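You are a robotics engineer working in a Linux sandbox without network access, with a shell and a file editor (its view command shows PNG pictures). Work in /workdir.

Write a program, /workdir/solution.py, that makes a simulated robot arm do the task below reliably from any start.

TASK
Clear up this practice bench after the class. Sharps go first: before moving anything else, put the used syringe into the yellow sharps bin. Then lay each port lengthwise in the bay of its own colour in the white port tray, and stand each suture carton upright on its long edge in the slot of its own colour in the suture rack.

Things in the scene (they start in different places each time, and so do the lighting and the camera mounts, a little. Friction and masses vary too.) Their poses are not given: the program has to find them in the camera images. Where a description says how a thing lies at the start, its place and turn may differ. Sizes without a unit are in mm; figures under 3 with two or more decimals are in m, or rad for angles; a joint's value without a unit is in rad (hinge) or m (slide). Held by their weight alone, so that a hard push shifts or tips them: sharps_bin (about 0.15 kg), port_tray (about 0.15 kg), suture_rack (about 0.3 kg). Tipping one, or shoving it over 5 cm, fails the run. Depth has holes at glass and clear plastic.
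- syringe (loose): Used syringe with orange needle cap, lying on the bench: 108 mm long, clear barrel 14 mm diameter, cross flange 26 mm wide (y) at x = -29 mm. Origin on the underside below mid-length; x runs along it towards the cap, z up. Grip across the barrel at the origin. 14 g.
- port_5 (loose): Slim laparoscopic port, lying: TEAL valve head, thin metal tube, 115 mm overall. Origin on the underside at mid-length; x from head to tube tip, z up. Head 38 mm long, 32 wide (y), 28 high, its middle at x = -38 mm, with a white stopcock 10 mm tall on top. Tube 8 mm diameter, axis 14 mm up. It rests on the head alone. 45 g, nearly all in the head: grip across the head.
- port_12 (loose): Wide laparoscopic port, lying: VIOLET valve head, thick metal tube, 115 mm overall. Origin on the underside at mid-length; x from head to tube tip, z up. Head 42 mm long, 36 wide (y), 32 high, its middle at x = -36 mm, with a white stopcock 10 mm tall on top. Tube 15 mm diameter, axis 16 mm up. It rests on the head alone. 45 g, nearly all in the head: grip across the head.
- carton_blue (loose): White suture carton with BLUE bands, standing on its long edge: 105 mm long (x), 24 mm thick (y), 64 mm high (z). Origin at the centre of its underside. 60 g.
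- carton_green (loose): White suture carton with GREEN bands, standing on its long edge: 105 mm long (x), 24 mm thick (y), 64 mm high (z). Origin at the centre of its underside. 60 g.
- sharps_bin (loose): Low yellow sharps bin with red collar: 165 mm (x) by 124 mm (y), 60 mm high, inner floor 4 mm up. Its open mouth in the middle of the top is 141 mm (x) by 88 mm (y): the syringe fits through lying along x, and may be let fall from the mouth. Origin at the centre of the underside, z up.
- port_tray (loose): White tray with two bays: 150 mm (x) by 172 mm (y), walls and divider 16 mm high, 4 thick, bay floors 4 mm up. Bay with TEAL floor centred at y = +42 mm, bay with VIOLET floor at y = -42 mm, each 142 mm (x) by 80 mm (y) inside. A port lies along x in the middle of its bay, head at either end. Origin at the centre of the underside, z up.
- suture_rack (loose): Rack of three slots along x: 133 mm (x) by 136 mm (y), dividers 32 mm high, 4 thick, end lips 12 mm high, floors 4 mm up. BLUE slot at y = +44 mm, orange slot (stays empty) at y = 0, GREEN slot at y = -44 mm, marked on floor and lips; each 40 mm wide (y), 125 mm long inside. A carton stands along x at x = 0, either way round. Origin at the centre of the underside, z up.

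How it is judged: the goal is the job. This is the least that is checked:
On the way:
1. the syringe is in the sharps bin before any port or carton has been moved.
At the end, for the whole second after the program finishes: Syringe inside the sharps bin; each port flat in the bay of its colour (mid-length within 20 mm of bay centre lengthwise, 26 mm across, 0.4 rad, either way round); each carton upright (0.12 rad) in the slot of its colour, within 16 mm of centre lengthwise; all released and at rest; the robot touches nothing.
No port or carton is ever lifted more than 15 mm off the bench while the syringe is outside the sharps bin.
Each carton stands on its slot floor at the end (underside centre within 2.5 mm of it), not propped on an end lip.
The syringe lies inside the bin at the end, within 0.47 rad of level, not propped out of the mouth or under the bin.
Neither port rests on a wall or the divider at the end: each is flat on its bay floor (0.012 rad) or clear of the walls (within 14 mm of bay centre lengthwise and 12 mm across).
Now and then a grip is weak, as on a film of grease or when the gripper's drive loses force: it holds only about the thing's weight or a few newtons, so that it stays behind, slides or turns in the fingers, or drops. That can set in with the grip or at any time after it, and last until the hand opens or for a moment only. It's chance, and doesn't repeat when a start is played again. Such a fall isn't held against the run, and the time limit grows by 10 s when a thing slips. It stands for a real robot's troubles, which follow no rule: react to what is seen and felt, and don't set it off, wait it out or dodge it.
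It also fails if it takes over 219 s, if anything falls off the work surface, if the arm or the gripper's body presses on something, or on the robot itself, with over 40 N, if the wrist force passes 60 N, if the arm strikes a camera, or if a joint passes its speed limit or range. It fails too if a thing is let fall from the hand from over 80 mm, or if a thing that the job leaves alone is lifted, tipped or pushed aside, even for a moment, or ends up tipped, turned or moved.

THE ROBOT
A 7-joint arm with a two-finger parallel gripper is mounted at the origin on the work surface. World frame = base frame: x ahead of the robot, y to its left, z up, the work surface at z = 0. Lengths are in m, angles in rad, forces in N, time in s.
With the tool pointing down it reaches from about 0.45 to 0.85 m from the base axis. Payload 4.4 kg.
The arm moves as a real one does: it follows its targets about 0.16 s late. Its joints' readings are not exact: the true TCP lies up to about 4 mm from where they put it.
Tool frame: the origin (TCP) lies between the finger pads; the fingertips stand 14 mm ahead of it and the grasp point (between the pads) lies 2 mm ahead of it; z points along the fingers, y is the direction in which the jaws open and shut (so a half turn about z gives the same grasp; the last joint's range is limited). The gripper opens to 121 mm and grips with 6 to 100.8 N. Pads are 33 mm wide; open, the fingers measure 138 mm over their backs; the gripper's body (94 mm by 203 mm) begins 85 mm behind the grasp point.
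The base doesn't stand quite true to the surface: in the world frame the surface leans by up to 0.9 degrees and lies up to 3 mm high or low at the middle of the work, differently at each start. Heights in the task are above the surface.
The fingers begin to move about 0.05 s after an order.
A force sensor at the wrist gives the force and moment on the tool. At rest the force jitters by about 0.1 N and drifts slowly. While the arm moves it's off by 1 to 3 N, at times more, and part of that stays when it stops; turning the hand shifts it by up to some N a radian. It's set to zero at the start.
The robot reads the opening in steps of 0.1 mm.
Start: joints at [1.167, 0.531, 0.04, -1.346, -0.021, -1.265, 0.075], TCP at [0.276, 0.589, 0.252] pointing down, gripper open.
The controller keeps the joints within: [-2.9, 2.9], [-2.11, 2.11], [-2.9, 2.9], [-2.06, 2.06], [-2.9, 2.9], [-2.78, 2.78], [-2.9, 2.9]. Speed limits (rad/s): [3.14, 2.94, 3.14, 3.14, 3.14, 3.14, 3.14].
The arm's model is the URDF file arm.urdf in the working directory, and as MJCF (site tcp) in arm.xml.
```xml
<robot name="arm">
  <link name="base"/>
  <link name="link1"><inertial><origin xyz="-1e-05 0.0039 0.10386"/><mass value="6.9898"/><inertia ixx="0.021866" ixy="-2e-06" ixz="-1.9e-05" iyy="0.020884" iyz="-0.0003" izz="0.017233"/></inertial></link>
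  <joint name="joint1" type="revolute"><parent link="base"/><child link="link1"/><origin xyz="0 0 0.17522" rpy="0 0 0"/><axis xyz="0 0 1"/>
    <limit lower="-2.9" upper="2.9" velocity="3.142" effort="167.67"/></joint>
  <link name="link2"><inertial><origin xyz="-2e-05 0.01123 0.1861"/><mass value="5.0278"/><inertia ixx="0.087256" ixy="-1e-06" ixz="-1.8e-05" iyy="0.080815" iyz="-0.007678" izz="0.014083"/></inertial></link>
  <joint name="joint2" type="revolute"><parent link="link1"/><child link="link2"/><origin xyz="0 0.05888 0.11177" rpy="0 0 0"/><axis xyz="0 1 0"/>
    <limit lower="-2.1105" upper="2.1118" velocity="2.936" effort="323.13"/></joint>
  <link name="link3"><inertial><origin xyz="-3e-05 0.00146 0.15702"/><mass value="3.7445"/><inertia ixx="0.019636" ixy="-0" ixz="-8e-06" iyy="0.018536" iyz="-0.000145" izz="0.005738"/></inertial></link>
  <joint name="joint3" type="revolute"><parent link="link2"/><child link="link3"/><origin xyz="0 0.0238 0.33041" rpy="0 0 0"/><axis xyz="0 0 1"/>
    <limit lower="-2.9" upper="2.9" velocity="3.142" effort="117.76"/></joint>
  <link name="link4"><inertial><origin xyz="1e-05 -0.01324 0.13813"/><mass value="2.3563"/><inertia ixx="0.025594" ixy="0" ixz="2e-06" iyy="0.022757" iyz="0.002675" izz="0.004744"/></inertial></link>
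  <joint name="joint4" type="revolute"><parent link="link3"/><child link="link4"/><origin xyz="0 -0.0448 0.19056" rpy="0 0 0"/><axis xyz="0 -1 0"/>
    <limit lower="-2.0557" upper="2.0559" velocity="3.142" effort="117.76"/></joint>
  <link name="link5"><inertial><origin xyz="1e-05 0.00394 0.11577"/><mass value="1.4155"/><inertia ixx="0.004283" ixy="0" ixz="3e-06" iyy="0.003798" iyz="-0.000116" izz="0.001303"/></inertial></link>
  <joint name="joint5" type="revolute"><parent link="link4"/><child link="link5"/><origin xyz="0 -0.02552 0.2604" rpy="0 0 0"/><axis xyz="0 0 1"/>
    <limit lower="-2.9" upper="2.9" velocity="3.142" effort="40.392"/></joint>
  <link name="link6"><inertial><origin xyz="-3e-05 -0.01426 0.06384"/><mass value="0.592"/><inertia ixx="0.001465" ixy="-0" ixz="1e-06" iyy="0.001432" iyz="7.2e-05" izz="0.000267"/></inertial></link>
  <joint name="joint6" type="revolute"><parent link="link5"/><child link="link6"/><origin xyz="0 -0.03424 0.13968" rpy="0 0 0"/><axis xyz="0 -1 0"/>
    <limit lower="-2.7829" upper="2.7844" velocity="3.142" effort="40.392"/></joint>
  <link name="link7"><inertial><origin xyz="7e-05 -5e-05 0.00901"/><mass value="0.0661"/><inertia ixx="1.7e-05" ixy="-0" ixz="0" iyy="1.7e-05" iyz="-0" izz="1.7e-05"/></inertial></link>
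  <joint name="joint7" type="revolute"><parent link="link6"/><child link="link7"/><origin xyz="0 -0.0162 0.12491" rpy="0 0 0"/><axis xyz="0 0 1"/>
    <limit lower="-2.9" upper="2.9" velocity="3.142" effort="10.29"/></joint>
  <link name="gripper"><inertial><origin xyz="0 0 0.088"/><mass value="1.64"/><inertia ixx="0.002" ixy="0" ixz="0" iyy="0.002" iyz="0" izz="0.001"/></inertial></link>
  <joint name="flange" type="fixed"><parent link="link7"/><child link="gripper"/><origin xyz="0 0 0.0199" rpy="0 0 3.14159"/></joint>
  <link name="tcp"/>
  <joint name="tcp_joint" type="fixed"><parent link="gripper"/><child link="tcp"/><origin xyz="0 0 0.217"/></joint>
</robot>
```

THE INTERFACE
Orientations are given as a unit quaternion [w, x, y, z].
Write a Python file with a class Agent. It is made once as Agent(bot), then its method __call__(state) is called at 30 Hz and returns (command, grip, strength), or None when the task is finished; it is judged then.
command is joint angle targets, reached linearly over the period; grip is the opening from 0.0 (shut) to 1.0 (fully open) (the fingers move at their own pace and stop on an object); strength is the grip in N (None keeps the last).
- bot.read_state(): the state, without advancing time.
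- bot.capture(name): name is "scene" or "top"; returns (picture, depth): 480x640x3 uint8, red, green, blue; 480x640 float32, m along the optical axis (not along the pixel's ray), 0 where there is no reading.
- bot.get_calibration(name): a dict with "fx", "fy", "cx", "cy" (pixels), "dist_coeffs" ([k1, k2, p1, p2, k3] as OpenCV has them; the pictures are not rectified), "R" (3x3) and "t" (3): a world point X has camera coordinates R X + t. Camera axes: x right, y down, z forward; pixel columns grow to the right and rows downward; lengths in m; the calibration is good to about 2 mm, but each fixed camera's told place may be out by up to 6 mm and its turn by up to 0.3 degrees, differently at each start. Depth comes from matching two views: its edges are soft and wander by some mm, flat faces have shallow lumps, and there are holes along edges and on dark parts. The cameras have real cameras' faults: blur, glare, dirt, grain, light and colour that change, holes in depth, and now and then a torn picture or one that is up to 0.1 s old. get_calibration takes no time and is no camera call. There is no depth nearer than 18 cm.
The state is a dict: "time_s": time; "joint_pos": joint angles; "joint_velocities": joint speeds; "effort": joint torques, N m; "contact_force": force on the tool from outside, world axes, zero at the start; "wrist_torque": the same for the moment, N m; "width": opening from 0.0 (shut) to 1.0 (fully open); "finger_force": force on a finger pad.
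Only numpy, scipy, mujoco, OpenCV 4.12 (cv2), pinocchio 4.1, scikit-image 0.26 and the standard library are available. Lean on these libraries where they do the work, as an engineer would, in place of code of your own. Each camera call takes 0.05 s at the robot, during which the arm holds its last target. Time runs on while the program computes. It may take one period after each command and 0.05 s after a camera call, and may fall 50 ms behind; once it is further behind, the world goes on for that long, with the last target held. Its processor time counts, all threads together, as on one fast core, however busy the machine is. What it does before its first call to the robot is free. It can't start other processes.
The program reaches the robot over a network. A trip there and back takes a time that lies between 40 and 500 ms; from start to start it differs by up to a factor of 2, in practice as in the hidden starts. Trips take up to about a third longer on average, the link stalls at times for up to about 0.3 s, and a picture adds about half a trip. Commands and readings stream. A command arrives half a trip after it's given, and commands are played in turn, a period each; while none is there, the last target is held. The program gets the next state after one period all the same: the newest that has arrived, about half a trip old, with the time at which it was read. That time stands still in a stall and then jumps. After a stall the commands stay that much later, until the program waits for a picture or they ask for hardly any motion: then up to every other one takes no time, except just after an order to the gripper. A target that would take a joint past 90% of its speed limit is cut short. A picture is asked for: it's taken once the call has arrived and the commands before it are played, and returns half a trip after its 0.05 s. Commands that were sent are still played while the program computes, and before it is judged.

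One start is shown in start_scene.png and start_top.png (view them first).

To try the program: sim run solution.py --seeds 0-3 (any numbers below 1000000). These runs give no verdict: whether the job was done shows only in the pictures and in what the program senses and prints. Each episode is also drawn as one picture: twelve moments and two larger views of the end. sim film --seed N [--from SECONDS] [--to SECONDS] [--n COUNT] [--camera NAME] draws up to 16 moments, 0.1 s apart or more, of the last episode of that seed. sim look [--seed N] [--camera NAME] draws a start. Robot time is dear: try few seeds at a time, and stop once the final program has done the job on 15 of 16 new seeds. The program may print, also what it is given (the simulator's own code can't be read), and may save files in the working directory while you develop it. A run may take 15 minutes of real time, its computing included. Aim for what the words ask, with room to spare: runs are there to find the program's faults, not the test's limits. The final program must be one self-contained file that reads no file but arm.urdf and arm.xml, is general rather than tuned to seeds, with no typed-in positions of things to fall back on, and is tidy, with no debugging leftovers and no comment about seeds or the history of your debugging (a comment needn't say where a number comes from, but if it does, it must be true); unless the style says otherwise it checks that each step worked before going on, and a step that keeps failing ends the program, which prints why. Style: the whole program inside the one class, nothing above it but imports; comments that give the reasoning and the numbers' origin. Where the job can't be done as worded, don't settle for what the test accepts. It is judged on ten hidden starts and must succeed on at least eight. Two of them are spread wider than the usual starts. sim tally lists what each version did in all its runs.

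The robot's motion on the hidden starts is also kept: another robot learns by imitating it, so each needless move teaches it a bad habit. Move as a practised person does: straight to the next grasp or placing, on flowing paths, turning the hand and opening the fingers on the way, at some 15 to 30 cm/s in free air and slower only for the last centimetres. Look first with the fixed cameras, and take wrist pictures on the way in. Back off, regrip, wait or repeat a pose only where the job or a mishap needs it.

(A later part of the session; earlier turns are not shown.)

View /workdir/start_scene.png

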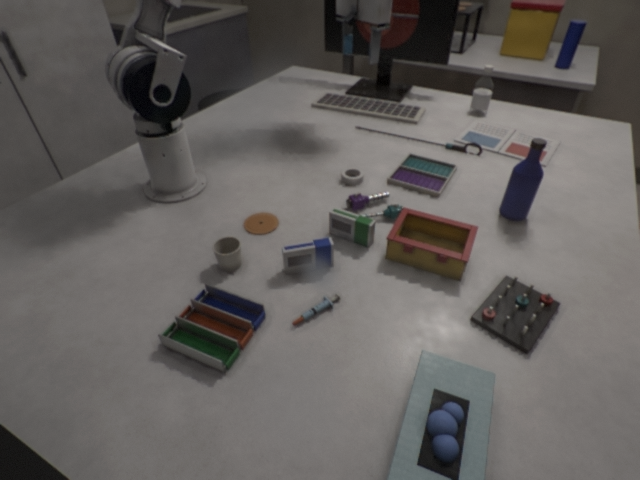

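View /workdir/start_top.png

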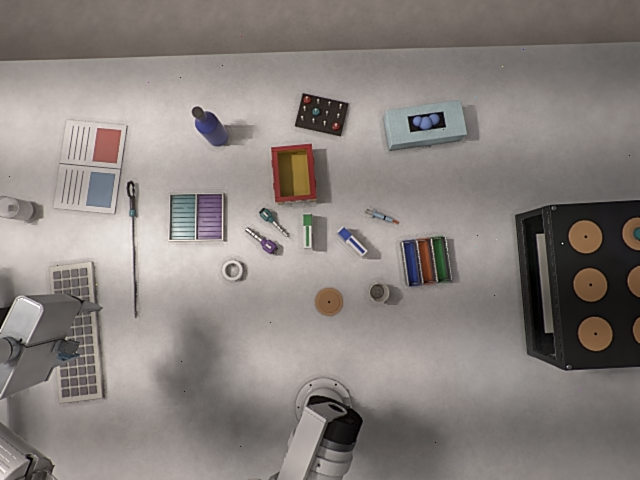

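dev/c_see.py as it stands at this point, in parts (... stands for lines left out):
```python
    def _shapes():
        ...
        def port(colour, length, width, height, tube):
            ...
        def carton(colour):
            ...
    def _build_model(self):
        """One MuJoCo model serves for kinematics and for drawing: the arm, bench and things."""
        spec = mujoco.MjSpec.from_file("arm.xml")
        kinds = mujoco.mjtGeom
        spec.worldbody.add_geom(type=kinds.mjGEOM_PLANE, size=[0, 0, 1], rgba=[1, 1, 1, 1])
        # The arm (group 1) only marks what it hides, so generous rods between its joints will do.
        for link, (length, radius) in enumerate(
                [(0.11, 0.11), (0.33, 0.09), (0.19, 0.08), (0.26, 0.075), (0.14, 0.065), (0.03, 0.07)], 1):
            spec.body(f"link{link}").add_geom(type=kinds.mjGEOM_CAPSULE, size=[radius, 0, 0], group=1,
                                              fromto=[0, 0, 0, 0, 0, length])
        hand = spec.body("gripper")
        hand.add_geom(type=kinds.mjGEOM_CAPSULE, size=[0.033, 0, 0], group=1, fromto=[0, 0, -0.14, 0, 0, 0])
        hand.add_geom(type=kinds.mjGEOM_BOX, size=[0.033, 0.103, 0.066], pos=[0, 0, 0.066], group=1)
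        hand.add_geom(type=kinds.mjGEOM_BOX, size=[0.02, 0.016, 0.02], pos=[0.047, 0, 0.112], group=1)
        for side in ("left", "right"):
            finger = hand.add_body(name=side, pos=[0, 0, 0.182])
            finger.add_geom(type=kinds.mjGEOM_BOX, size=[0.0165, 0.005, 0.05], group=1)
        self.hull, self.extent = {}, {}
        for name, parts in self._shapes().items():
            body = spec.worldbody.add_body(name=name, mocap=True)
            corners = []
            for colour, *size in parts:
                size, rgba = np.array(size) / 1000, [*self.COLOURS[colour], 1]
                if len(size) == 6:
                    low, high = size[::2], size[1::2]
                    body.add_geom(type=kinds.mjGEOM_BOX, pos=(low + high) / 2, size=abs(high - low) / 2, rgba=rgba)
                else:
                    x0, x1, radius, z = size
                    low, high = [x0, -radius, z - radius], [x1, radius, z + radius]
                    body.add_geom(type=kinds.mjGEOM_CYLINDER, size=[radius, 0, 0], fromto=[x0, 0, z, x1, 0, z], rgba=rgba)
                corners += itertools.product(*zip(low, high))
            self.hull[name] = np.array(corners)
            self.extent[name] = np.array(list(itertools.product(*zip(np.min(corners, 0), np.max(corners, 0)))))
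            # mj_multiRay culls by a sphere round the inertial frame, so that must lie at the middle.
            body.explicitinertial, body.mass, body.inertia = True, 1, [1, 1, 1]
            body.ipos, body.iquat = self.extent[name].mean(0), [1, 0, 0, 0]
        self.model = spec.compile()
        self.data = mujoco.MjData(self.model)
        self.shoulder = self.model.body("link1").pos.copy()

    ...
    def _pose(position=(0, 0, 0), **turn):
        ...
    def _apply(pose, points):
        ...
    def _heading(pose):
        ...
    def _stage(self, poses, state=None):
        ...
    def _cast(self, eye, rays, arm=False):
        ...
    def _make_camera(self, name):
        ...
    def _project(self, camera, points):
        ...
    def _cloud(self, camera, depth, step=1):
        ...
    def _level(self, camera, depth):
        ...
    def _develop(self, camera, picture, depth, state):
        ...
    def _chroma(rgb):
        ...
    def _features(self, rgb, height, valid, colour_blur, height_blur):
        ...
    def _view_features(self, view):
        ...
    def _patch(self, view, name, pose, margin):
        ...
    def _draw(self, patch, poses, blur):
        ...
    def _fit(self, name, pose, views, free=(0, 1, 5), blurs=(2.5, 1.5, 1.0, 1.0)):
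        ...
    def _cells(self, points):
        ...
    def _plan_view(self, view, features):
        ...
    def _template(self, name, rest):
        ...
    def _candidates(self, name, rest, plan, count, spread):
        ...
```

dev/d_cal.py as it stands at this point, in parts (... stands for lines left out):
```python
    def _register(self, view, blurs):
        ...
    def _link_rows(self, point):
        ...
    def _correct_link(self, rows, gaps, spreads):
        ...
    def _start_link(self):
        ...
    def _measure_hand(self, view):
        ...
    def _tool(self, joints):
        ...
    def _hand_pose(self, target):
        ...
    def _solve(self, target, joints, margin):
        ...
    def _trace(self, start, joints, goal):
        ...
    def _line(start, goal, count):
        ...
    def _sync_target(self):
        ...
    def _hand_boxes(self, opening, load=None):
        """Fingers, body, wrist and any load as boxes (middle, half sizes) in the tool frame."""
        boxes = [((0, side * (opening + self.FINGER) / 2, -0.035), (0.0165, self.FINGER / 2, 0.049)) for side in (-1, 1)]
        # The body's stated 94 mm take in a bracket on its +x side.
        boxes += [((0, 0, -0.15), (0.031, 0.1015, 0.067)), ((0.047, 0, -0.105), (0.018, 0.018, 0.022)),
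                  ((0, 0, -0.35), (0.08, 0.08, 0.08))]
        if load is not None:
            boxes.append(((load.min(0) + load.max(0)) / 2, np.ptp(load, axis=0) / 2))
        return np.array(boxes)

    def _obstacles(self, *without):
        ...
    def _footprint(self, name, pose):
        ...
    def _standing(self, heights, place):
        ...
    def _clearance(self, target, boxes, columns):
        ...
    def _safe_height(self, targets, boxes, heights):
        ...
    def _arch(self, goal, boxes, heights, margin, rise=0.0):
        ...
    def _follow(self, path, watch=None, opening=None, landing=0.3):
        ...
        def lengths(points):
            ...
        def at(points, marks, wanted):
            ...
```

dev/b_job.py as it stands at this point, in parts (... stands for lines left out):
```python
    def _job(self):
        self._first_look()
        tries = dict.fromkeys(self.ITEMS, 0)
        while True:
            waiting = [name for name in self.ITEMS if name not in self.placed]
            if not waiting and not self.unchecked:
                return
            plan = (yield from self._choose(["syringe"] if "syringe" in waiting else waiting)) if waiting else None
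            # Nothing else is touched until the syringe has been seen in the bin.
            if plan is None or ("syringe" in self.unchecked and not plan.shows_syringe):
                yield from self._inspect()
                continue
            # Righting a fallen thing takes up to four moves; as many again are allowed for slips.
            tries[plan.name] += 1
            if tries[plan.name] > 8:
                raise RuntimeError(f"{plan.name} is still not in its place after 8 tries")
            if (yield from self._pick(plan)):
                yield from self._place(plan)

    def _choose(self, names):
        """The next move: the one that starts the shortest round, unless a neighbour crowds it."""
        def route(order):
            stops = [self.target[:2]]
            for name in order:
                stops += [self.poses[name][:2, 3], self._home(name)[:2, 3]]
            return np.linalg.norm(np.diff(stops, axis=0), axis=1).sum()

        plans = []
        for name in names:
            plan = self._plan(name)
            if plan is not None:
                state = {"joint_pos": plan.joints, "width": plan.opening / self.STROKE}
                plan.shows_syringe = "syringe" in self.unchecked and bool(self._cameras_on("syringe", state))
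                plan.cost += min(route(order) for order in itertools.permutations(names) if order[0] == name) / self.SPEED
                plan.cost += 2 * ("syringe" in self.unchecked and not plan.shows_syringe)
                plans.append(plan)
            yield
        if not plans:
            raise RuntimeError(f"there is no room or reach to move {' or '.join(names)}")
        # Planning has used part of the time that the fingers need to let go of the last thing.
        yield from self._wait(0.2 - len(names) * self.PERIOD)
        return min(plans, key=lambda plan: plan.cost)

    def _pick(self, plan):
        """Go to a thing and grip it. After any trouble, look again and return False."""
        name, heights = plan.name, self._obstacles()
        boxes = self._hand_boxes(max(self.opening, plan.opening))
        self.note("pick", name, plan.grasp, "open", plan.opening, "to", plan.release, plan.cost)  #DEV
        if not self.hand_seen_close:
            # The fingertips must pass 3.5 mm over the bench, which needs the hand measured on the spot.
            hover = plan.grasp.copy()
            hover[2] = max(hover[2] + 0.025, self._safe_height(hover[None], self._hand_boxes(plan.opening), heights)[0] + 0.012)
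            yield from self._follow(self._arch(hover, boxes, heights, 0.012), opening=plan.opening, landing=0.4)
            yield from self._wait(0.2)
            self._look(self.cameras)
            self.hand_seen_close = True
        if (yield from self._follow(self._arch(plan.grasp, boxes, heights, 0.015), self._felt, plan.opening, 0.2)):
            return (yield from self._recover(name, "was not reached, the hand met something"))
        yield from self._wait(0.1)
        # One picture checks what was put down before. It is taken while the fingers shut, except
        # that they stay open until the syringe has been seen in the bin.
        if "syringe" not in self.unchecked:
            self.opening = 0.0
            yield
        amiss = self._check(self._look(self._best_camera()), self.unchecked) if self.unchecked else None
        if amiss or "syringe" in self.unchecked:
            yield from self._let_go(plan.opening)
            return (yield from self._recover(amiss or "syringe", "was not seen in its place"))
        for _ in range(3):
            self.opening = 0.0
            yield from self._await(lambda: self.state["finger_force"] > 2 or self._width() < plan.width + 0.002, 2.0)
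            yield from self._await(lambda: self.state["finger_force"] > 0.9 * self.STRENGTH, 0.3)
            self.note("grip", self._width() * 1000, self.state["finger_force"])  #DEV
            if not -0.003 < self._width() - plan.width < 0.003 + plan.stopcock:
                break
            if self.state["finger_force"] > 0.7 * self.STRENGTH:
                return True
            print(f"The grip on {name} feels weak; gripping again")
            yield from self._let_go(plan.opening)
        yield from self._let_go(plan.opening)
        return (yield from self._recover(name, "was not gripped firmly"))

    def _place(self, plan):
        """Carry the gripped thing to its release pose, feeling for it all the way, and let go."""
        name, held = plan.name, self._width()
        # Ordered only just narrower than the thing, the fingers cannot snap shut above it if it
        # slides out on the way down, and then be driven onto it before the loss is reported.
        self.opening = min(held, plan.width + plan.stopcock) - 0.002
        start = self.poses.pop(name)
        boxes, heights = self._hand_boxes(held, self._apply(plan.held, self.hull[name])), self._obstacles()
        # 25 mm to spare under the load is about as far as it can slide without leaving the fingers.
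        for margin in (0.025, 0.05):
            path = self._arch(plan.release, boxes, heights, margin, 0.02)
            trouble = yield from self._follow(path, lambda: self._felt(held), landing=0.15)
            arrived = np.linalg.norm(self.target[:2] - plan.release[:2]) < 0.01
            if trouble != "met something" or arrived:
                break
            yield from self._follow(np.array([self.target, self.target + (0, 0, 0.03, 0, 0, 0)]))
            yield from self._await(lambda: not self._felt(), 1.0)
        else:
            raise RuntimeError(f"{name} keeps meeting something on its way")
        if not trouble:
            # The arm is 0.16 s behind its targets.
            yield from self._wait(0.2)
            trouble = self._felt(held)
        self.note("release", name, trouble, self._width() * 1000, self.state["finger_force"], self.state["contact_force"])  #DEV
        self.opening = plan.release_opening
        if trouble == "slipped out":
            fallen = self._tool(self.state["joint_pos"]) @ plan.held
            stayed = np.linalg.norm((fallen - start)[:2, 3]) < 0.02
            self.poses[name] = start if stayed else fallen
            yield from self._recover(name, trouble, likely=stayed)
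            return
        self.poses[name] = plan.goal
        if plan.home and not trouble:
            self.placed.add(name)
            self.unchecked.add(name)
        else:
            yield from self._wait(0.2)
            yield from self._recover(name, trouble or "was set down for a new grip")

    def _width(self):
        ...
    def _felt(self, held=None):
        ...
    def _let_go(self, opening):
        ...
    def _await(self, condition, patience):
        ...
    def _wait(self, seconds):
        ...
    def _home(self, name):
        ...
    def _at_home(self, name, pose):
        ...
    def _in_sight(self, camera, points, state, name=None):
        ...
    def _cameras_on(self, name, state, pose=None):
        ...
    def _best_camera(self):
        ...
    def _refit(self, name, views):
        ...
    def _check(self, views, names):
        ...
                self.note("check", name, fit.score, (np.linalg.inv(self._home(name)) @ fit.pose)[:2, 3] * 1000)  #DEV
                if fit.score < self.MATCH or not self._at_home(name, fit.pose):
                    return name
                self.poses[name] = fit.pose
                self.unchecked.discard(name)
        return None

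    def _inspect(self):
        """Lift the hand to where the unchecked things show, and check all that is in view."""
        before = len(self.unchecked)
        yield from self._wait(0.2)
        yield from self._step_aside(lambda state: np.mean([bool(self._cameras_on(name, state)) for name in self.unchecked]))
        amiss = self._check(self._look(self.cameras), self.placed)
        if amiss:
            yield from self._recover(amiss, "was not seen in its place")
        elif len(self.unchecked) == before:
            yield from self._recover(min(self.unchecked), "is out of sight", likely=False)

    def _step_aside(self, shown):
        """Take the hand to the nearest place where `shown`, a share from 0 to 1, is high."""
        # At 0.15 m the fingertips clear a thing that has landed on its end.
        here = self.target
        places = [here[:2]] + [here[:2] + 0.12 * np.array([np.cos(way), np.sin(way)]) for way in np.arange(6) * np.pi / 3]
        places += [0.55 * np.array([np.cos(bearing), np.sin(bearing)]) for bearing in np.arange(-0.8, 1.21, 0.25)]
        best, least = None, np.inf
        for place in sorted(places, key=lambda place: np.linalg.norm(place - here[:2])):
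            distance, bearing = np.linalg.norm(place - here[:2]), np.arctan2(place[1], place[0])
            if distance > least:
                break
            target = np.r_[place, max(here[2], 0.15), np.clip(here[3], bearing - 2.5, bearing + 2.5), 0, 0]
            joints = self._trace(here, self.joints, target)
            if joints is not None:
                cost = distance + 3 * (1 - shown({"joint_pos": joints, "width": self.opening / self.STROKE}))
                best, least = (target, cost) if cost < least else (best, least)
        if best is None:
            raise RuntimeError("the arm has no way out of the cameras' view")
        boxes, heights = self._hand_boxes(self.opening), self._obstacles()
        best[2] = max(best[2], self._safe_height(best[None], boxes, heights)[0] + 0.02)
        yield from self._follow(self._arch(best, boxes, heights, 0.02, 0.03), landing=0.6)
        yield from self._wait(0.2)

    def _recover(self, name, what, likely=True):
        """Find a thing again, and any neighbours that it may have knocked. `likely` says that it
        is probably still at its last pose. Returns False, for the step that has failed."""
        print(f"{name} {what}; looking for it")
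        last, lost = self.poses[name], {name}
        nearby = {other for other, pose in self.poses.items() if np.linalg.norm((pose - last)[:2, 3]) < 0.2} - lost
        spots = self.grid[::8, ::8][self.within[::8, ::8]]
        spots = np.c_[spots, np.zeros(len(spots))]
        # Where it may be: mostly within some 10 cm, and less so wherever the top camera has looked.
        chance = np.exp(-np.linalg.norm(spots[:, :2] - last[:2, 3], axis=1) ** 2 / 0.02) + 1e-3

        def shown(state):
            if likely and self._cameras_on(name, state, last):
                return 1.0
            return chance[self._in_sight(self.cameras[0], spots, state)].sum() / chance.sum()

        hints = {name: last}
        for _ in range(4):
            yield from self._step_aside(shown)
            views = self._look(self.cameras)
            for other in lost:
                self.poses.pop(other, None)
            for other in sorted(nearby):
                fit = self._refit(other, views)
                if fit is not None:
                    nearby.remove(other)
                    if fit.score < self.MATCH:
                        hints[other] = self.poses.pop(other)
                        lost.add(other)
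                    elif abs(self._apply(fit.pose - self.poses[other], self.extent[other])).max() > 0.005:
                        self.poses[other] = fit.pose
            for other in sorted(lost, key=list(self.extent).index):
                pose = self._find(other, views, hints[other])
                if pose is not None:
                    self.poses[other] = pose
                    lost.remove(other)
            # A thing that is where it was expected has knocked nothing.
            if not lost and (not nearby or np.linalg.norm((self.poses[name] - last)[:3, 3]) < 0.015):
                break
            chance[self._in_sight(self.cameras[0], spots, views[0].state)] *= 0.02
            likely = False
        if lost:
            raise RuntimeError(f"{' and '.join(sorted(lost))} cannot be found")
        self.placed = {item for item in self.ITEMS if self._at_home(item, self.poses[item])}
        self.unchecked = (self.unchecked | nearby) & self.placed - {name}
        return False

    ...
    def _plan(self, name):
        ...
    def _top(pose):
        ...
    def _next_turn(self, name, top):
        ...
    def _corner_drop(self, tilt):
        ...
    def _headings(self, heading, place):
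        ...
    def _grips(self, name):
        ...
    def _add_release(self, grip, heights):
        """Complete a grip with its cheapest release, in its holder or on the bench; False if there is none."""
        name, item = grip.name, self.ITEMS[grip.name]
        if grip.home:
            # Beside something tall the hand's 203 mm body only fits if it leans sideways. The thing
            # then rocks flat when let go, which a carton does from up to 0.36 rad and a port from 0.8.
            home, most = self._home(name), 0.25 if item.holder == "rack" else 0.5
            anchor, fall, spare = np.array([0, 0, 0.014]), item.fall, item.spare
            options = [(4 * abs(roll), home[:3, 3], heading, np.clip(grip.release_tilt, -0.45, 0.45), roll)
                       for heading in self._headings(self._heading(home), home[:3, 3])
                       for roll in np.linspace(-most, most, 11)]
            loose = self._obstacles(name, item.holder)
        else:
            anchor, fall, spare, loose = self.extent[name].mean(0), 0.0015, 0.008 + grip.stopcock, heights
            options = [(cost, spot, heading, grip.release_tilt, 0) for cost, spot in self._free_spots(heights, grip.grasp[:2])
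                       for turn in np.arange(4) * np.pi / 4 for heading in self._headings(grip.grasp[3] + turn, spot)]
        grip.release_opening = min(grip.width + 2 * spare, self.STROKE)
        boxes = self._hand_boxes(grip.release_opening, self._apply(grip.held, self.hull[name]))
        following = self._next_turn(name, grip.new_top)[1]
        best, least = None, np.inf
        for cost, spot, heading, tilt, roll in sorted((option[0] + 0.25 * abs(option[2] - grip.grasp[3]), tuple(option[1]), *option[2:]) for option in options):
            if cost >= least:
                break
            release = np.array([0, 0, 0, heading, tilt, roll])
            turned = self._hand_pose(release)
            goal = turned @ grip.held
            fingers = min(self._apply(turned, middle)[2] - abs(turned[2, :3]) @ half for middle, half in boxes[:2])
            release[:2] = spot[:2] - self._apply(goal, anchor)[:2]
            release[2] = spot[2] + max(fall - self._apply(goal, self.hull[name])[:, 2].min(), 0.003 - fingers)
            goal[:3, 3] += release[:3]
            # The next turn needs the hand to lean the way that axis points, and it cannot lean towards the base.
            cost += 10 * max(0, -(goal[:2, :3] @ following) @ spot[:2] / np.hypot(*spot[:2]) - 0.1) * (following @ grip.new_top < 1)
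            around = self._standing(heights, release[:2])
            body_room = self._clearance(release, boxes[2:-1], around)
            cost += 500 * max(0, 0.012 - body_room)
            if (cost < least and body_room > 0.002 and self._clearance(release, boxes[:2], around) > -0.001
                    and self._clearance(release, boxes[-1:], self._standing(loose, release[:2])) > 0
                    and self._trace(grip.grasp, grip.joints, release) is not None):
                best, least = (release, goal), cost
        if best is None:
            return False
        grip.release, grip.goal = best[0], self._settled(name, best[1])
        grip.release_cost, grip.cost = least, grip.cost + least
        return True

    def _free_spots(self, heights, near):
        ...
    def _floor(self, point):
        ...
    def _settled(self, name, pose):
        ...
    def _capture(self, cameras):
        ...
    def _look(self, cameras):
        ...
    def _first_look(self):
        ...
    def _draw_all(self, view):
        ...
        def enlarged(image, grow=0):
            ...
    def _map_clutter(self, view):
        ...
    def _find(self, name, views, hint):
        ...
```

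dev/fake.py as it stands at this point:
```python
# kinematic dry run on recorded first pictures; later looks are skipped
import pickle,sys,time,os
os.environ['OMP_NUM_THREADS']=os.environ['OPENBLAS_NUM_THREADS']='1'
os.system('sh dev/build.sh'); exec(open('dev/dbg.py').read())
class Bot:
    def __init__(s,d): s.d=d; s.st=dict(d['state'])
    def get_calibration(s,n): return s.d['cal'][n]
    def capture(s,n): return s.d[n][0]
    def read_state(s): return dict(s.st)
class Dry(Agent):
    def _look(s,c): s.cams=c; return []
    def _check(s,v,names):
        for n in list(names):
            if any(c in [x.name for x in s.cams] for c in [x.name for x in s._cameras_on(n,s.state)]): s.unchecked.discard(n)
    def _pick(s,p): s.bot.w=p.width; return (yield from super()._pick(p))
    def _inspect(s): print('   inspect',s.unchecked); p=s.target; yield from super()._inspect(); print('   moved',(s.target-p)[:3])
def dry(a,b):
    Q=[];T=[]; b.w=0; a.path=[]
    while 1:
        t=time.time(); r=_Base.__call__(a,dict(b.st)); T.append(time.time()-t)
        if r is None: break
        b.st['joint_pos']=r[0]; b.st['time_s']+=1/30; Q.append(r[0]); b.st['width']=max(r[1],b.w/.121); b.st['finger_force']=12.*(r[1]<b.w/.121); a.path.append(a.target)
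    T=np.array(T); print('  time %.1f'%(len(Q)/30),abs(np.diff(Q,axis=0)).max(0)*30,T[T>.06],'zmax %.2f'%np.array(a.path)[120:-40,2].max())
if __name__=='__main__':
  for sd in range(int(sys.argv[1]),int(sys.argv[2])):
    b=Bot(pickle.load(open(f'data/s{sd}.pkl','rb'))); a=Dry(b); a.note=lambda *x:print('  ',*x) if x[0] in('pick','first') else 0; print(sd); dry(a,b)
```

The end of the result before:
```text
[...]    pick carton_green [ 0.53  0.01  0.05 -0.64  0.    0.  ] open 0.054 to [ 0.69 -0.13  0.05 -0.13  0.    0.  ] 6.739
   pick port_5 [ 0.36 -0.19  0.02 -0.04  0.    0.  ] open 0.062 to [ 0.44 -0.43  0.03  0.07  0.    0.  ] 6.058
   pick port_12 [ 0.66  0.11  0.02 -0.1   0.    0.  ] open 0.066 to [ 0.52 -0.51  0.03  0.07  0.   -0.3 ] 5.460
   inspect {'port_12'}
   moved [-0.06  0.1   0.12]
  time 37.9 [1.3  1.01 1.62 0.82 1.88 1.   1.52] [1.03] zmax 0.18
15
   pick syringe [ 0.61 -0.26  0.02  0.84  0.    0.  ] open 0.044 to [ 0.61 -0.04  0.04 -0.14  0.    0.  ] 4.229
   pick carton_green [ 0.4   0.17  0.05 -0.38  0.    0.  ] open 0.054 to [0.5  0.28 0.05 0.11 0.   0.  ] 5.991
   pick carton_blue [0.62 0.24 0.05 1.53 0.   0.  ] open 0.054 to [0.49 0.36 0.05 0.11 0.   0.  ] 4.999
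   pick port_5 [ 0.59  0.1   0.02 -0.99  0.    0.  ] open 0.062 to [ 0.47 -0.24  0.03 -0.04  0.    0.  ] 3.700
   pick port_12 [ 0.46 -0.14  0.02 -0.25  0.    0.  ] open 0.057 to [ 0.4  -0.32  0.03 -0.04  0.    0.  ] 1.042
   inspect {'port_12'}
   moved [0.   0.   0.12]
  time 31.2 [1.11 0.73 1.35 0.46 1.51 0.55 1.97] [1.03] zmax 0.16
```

```bash
cd /workdir; cat > dev/t7.py <<'E'
import sys; sys.path.insert(0,'dev'); sys.argv=['',0,0]
from fake import *
ims=[]
for sd,ks in ((1,(2,3,4)),(3,(2,3,5))):
    b=Bot(pickle.load(open(f'data/s{sd}.pkl','rb'))); a=Agent(b); a.note=lambda *x:0; a(dict(b.st)); d=pickle.load(open(f'data/r{sd}.pkl','rb'))
    for k in ks:
        im,dep,st=d['shots'][k]['shots'][0]; a._stage({},st); c=a.cameras[0]
        m=a._cast(c.pose[:3,3].copy(),c.rays@c.pose[:3,:3].T,True)[2]>0
        o=im[...,::-1].copy(); o[cv2.Canny(m.astype('u1')*255,50,50)>0]=(0,255,255); ims.append(o)
cv2.imwrite('pics/v.png',np.vstack([np.hstack(ims[i:i+3]) for i in(0,3)]))
E
python dev/t7.py
```

View /workdir/pics/v.png

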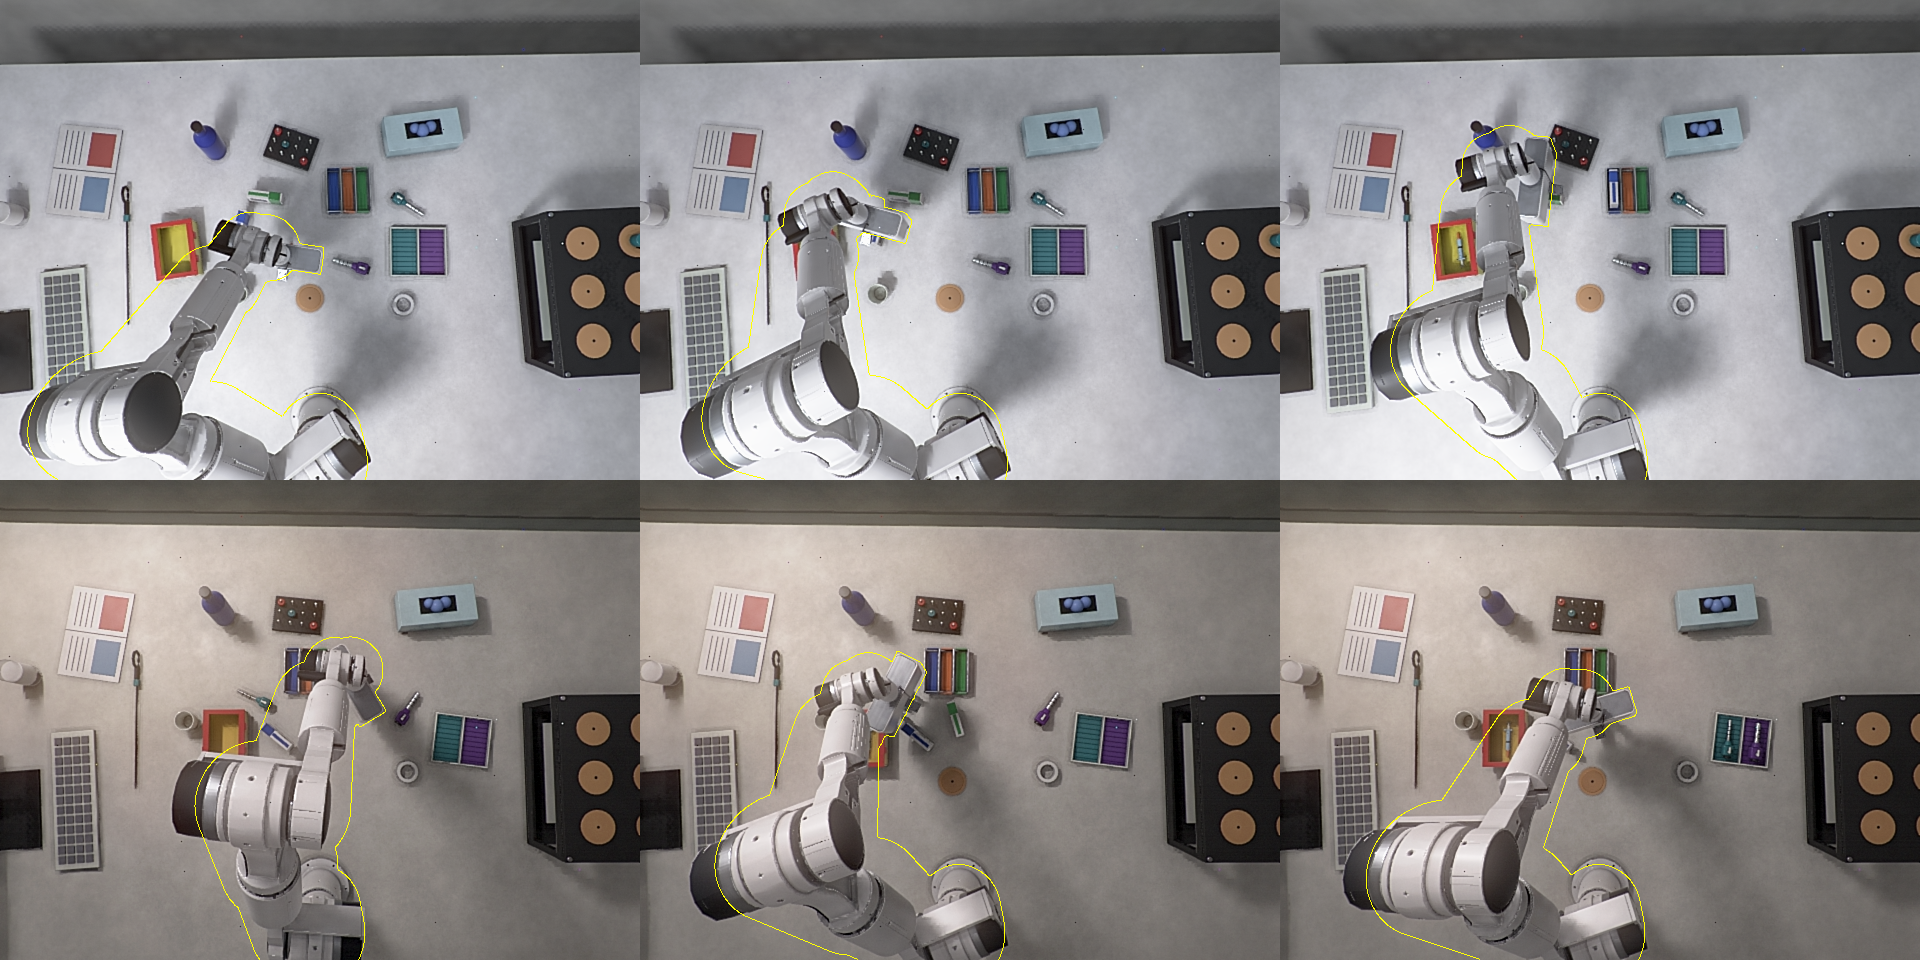

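```bash
cd /workdir; cat > dev/t8.py <<'E'
import sys; sys.path.insert(0,'dev'); sys.argv=['',0,0]
from fake import *
L=(2,4,5,6); ims={l:np.full((520,760,3),255,'u1') for l in L}
for sd in range(4):
    b=Bot(pickle.load(open(f'data/s{sd}.pkl','rb'))); a=Agent(b); a.note=lambda *x:0; a(dict(b.st)); d=pickle.load(open(f'data/r{sd}.pkl','rb'))
    for sh in d['shots']:
      for c,(im,dep,st) in zip(a.cameras,sh['shots']):
        a._stage({},st); P=a._cloud(c,cv2.medianBlur(dep,5),2)[dep[::2,::2]>0]; P=P[(P[:,2]>.25)&(np.linalg.norm(P-c.pose[:3,3],axis=1)>.05)]
        for l in L:
            B=a.data.body(f'link{l}'); Q=(P-B.xpos)@B.xmat.reshape(3,3)*1000; Q=Q[(abs(Q[:,:2])<185).all(1)&(Q[:,2]>-110)&(Q[:,2]<405)]
            for k in(0,1):
                i=((410-Q[:,2]).astype(int),(Q[:,k]+190+380*k).astype(int)); ims[l][i]=np.maximum(ims[l][i].astype(int)-50,0)
for l in L:
    for z in range(-100,401,50): ims[l][410-z,::5]=(0,0,255); cv2.putText(ims[l],str(z),(0,410-z),0,.4,(255,0,0))
    for k in(0,1):
        for x in range(-150,151,50): ims[l][::(2 if x==0 else 5),x+190+380*k]=(0,0,255)
    cv2.putText(ims[l],f'link{l} x | y',(300,15),0,.6,(255,0,0))
cv2.imwrite('pics/v.png',np.vstack([np.hstack([ims[2],ims[4]]),np.hstack([ims[5],ims[6]])]))
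E
python dev/t8.py
```

View /workdir/pics/v.png

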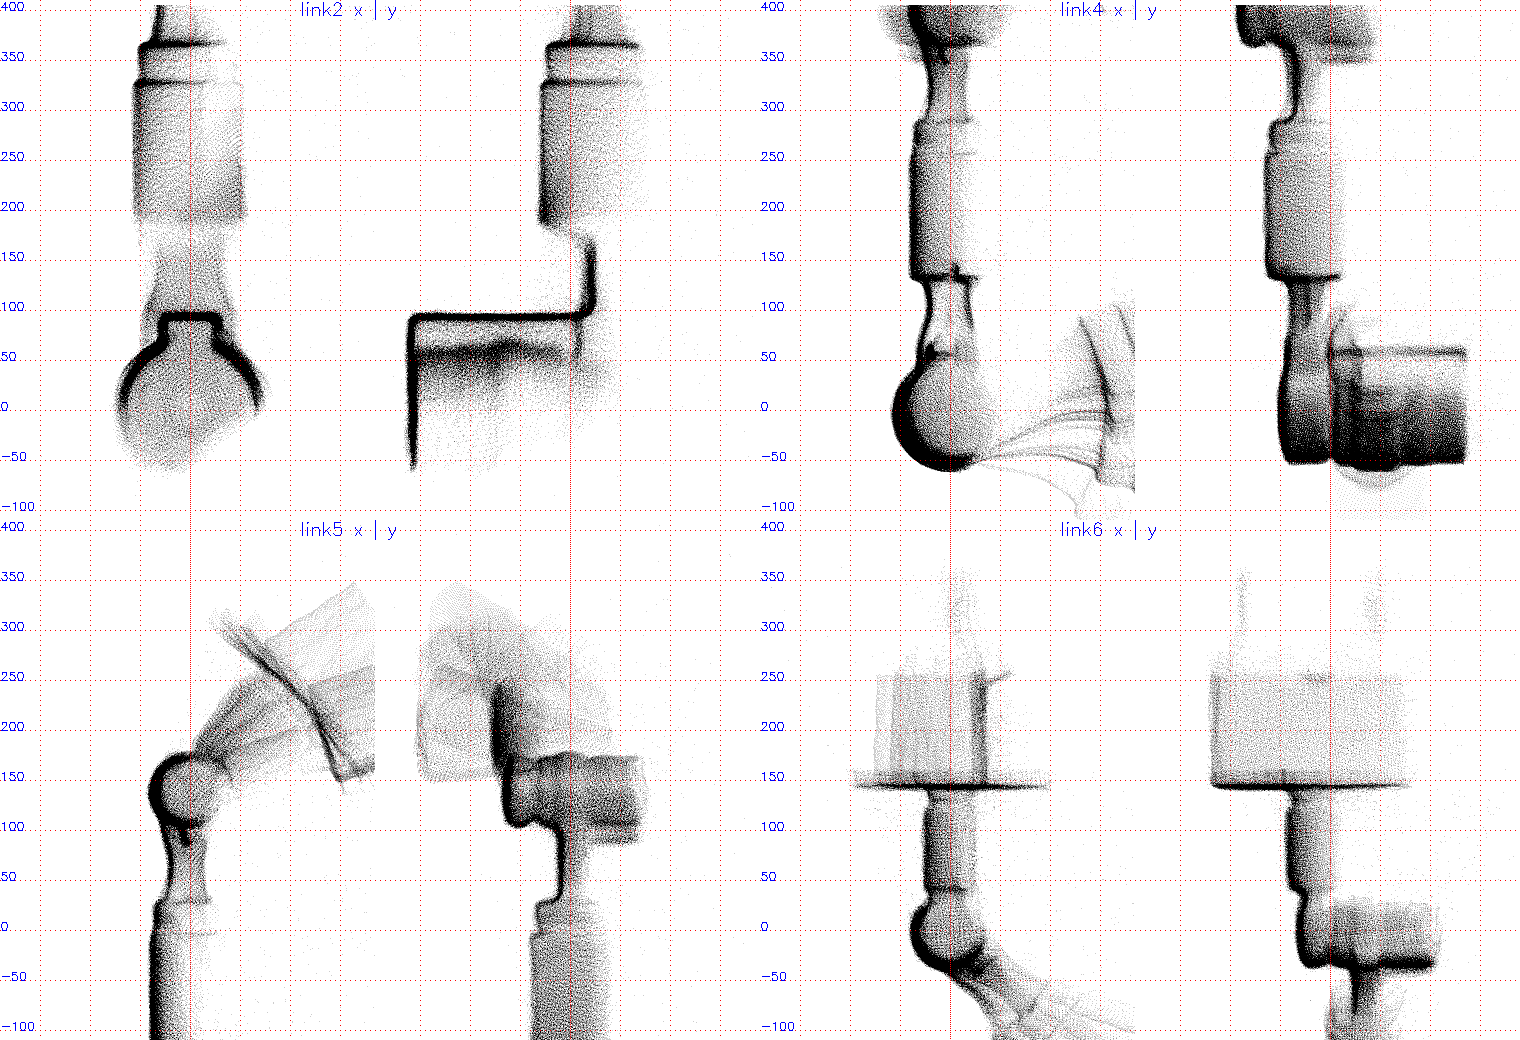

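```bash
cd /workdir; cat > dev/ed.py <<'E'
def edit(f,*pairs):
    s=open('/workdir/dev/'+f).read()
    for p in pairs:
        if len(p)==2:
            assert s.count(p[0])==1,(p[0],s.count(p[0])); s=s.replace(*p)
        else:
            assert s.count(p[0])==1,(p[0],s.count(p[0])); i=s.index(p[0]); j=s.index(p[1],i); s=s[:i]+p[2]+s[j:]
    open('/workdir/dev/'+f,'w').write(s)
E
python - <<'E'
import sys; sys.path.insert(0,'dev'); from ed import edit
edit('c_see.py',("        # The arm (group 1)","        for side in (\"left\"",'''        # The arm (group 1) only marks what it hides. Its parts, measured in depth pictures and widened
        # by about 5 mm, are rods (link, radius, y0, z0, y1, z1), and boxes for the hand.
        for link, radius, y0, z0, y1, z1 in (
                (1, 0.085, 0, -0.175, 0, 0.05), (2, 0.08, -0.165, 0.015, 0.05, 0.015), (2, 0.06, 0.024, 0, 0.024, 0.5),
                (4, 0.064, -0.055, 0, 0.142, 0), (4, 0.044, -0.026, 0, -0.026, 0.4),
                (6, 0.043, -0.036, 0, 0.113, 0), (6, 0.033, -0.016, 0, -0.016, 0.145)):
            spec.body(f"link{link}").add_body().add_geom(type=kinds.mjGEOM_CYLINDER, size=[radius, 0, 0], group=1,
                                                         fromto=[0, y0, z0, 0, y1, z1])
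        hand = spec.body("gripper")
        for middle, half in (([0, 0, 0.064], [0.034, 0.104, 0.068]), ([0.047, 0, 0.112], [0.022, 0.018, 0.022])):
            hand.add_body().add_geom(type=kinds.mjGEOM_BOX, size=half, pos=middle, group=1)
'''))
edit('d_cal.py',("((0, 0, -0.35), (0.08, 0.08, 0.08))","((0, 0, -0.36), (0.125, 0.125, 0.05))"))
edit('b_job.py',
("yield from self._inspect()\n","yield from self._inspect(plan)\n"),
('''        # Planning has used part of the time that the fingers need to let go of the last thing.
        yield from self._wait(0.2 - len(names) * self.PERIOD)
''',''),
('''        self.poses[name] = plan.goal
''','''        yield from self._wait(0.1)
        self.poses[name] = plan.goal
'''),
('''            yield from self._wait(0.2)
            yield from self._recover(name, trouble or''','''            yield from self._recover(name, trouble or'''),
("    def _inspect(self):","        amiss = self._check(self._look(self.cameras)",'''    def _inspect(self, plan):
        """Lift the hand to where the unchecked things show, on the way to the next grip if there
        is one, and check all that is in view."""
        before = len(self.unchecked)
        yield from self._step_aside(lambda state: np.mean([bool(self._cameras_on(name, state)) for name in self.unchecked]),
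                                    self.target if plan is None else plan.grasp)
'''),
("    def _step_aside(self, shown):","        if best is None:\n            raise RuntimeError(\"the arm has no",'''    def _step_aside(self, shown, onward):
        """Take the hand to where `shown`, a share from 0 to 1, is high, by the least detour on
        the way to the target `onward`."""
        def detour(place):
            return (np.linalg.norm(place - self.target[:2]) + 1.1 * np.linalg.norm(place - onward[:2])) / 2

        ring = np.array([np.cos(np.arange(6) * np.pi / 3), np.sin(np.arange(6) * np.pi / 3)]).T
        places = [*np.linspace(self.target[:2], onward[:2], 4), *(onward[:2] + 0.07 * ring), *(onward[:2] + 0.14 * ring)]
        places += [0.55 * np.array([np.cos(bearing), np.sin(bearing)]) for bearing in np.arange(-0.8, 1.21, 0.25)]
        best, least = None, np.inf
        for place in sorted(places, key=detour):
            if detour(place) >= least:
                break
            # At 0.15 m the fingertips clear a thing that has landed on its end.
            bearing = np.arctan2(place[1], place[0])
            target = np.r_[place, max(self.target[2], 0.15), np.clip(onward[3], bearing - 2.5, bearing + 2.5), 0, 0]
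            joints = self._trace(self.target, self.joints, target)
            if joints is not None:
                cost = detour(place) + 3 * (1 - shown({"joint_pos": joints, "width": self.opening / self.STROKE}))
                best, least = (target, cost) if cost < least else (best, least)
'''),
("yield from self._step_aside(shown)\n","yield from self._step_aside(shown, self.target)\n"),
("500 * max(0, 0.012 - body_room)","500 * max(0, 0.009 - body_room)"),
)
edit('fake.py',("def _inspect(s):","def _inspect(s,pl):"),("super()._inspect()","super()._inspect(pl)"))
E
python dev/t7.py; python dev/fake.py 0 16 2>&1 | sed 's/\(\.[0-9]\{3\}\)[0-9]*/\1/g' | grep -v "0.  *\] [0-9.]*$"
```

View /workdir/pics/v.png

```text
0
   inspect {'carton_green', 'carton_blue'}
   moved [0.  0.  0.1]
  time 31.3 [0.91 0.41 1.21 0.6  0.92 0.44 2.08] [1.02] zmax 0.18
1
   inspect {'port_12'}
   moved [0.   0.   0.12]
  time 30.9 [0.93 0.43 1.21 0.57 0.92 0.55 2.12] [1.17] zmax 0.13
2
   inspect {'port_5'}
   moved [ 0.   -0.    0.12]
  time 31.9 [1.12 0.6  1.64 0.73 1.59 0.5  2.24] [1.12] zmax 0.13
3
   inspect {'port_12'}
   moved [0.   0.   0.12]
  time 32.4 [1.09 0.47 1.21 0.59 1.17 0.52 1.75] [1.04] zmax 0.14
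4
   inspect {'port_5'}
   moved [ 0.   -0.    0.12]
  time 34.1 [1.21 0.58 1.27 0.83 1.16 0.48 1.61] [1.17] zmax 0.14
5
   inspect {'carton_blue'}
   moved [0.  0.  0.1]
  time 32.4 [1.02 0.68 1.45 0.83 1.7  0.52 2.2 ] [1.11] zmax 0.15
6
   inspect {'carton_blue'}
   moved [0.  0.  0.1]
  time 31.8 [0.74 0.41 1.21 0.57 0.85 0.55 1.88] [1.08] zmax 0.15
7
   inspect {'carton_blue'}
   moved [0.  0.  0.1]
  time 30.7 [1.28 0.58 1.42 0.72 1.38 0.44 2.22] [1.17] zmax 0.12
8
   pick port_12 [ 0.4  -0.23  0.02  1.1   0.    0.  ] open 0.066 to [ 0.45 -0.51  0.03 -0.04  0.   -0.2 ] 3.321
   inspect {'port_12'}
   moved [0.   0.   0.12]
  time 32.0 [0.94 0.47 1.21 1.18 1.1  1.57 2.02] [1.07 0.08 0.08 0.08 0.08] zmax 0.15
9
   inspect {'carton_blue'}
   moved [0.  0.  0.1]
  time 31.9 [0.99 0.41 1.21 0.68 0.74 0.43 2.01] [1.18] zmax 0.14
10
   inspect {'port_12'}
   moved [0.   0.   0.12]
  time 30.9 [1.29 0.58 1.22 0.76 1.23 0.5  1.85] [1.05] zmax 0.16
11
   first syringe [0.74] 0.739
   inspect {'carton_green', 'carton_blue'}
   moved [0.  0.  0.1]
  time 31.2 [1.05 0.45 1.32 0.66 1.22 0.51 1.87] [1.15] zmax 0.13
12
   inspect {'port_5'}
   moved [0.   0.   0.12]
  time 33.1 [0.94 0.69 1.55 0.57 1.63 0.57 1.85] [1.16] zmax 0.13
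13
   inspect {'port_12'}
   moved [0.   0.   0.12]
  time 32.6 [0.86 0.47 1.21 0.88 0.84 0.47 1.53] [1.07] zmax 0.15
14
   pick port_12 [ 0.66  0.11  0.02 -0.1   0.    0.  ] open 0.066 to [ 0.52 -0.51  0.03  0.07  0.   -0.2 ] 5.679
   inspect {'port_5'}
   moved [0.   0.   0.12]
  time 34.8 [1.3  1.01 1.62 0.66 1.88 0.67 1.33] [1.16] zmax 0.16
15
   inspect {'port_12'}
   moved [0.   0.   0.12]
  time 30.8 [1.11 0.73 1.35 0.46 1.51 0.55 1.97] [0.99] zmax 0.16
```

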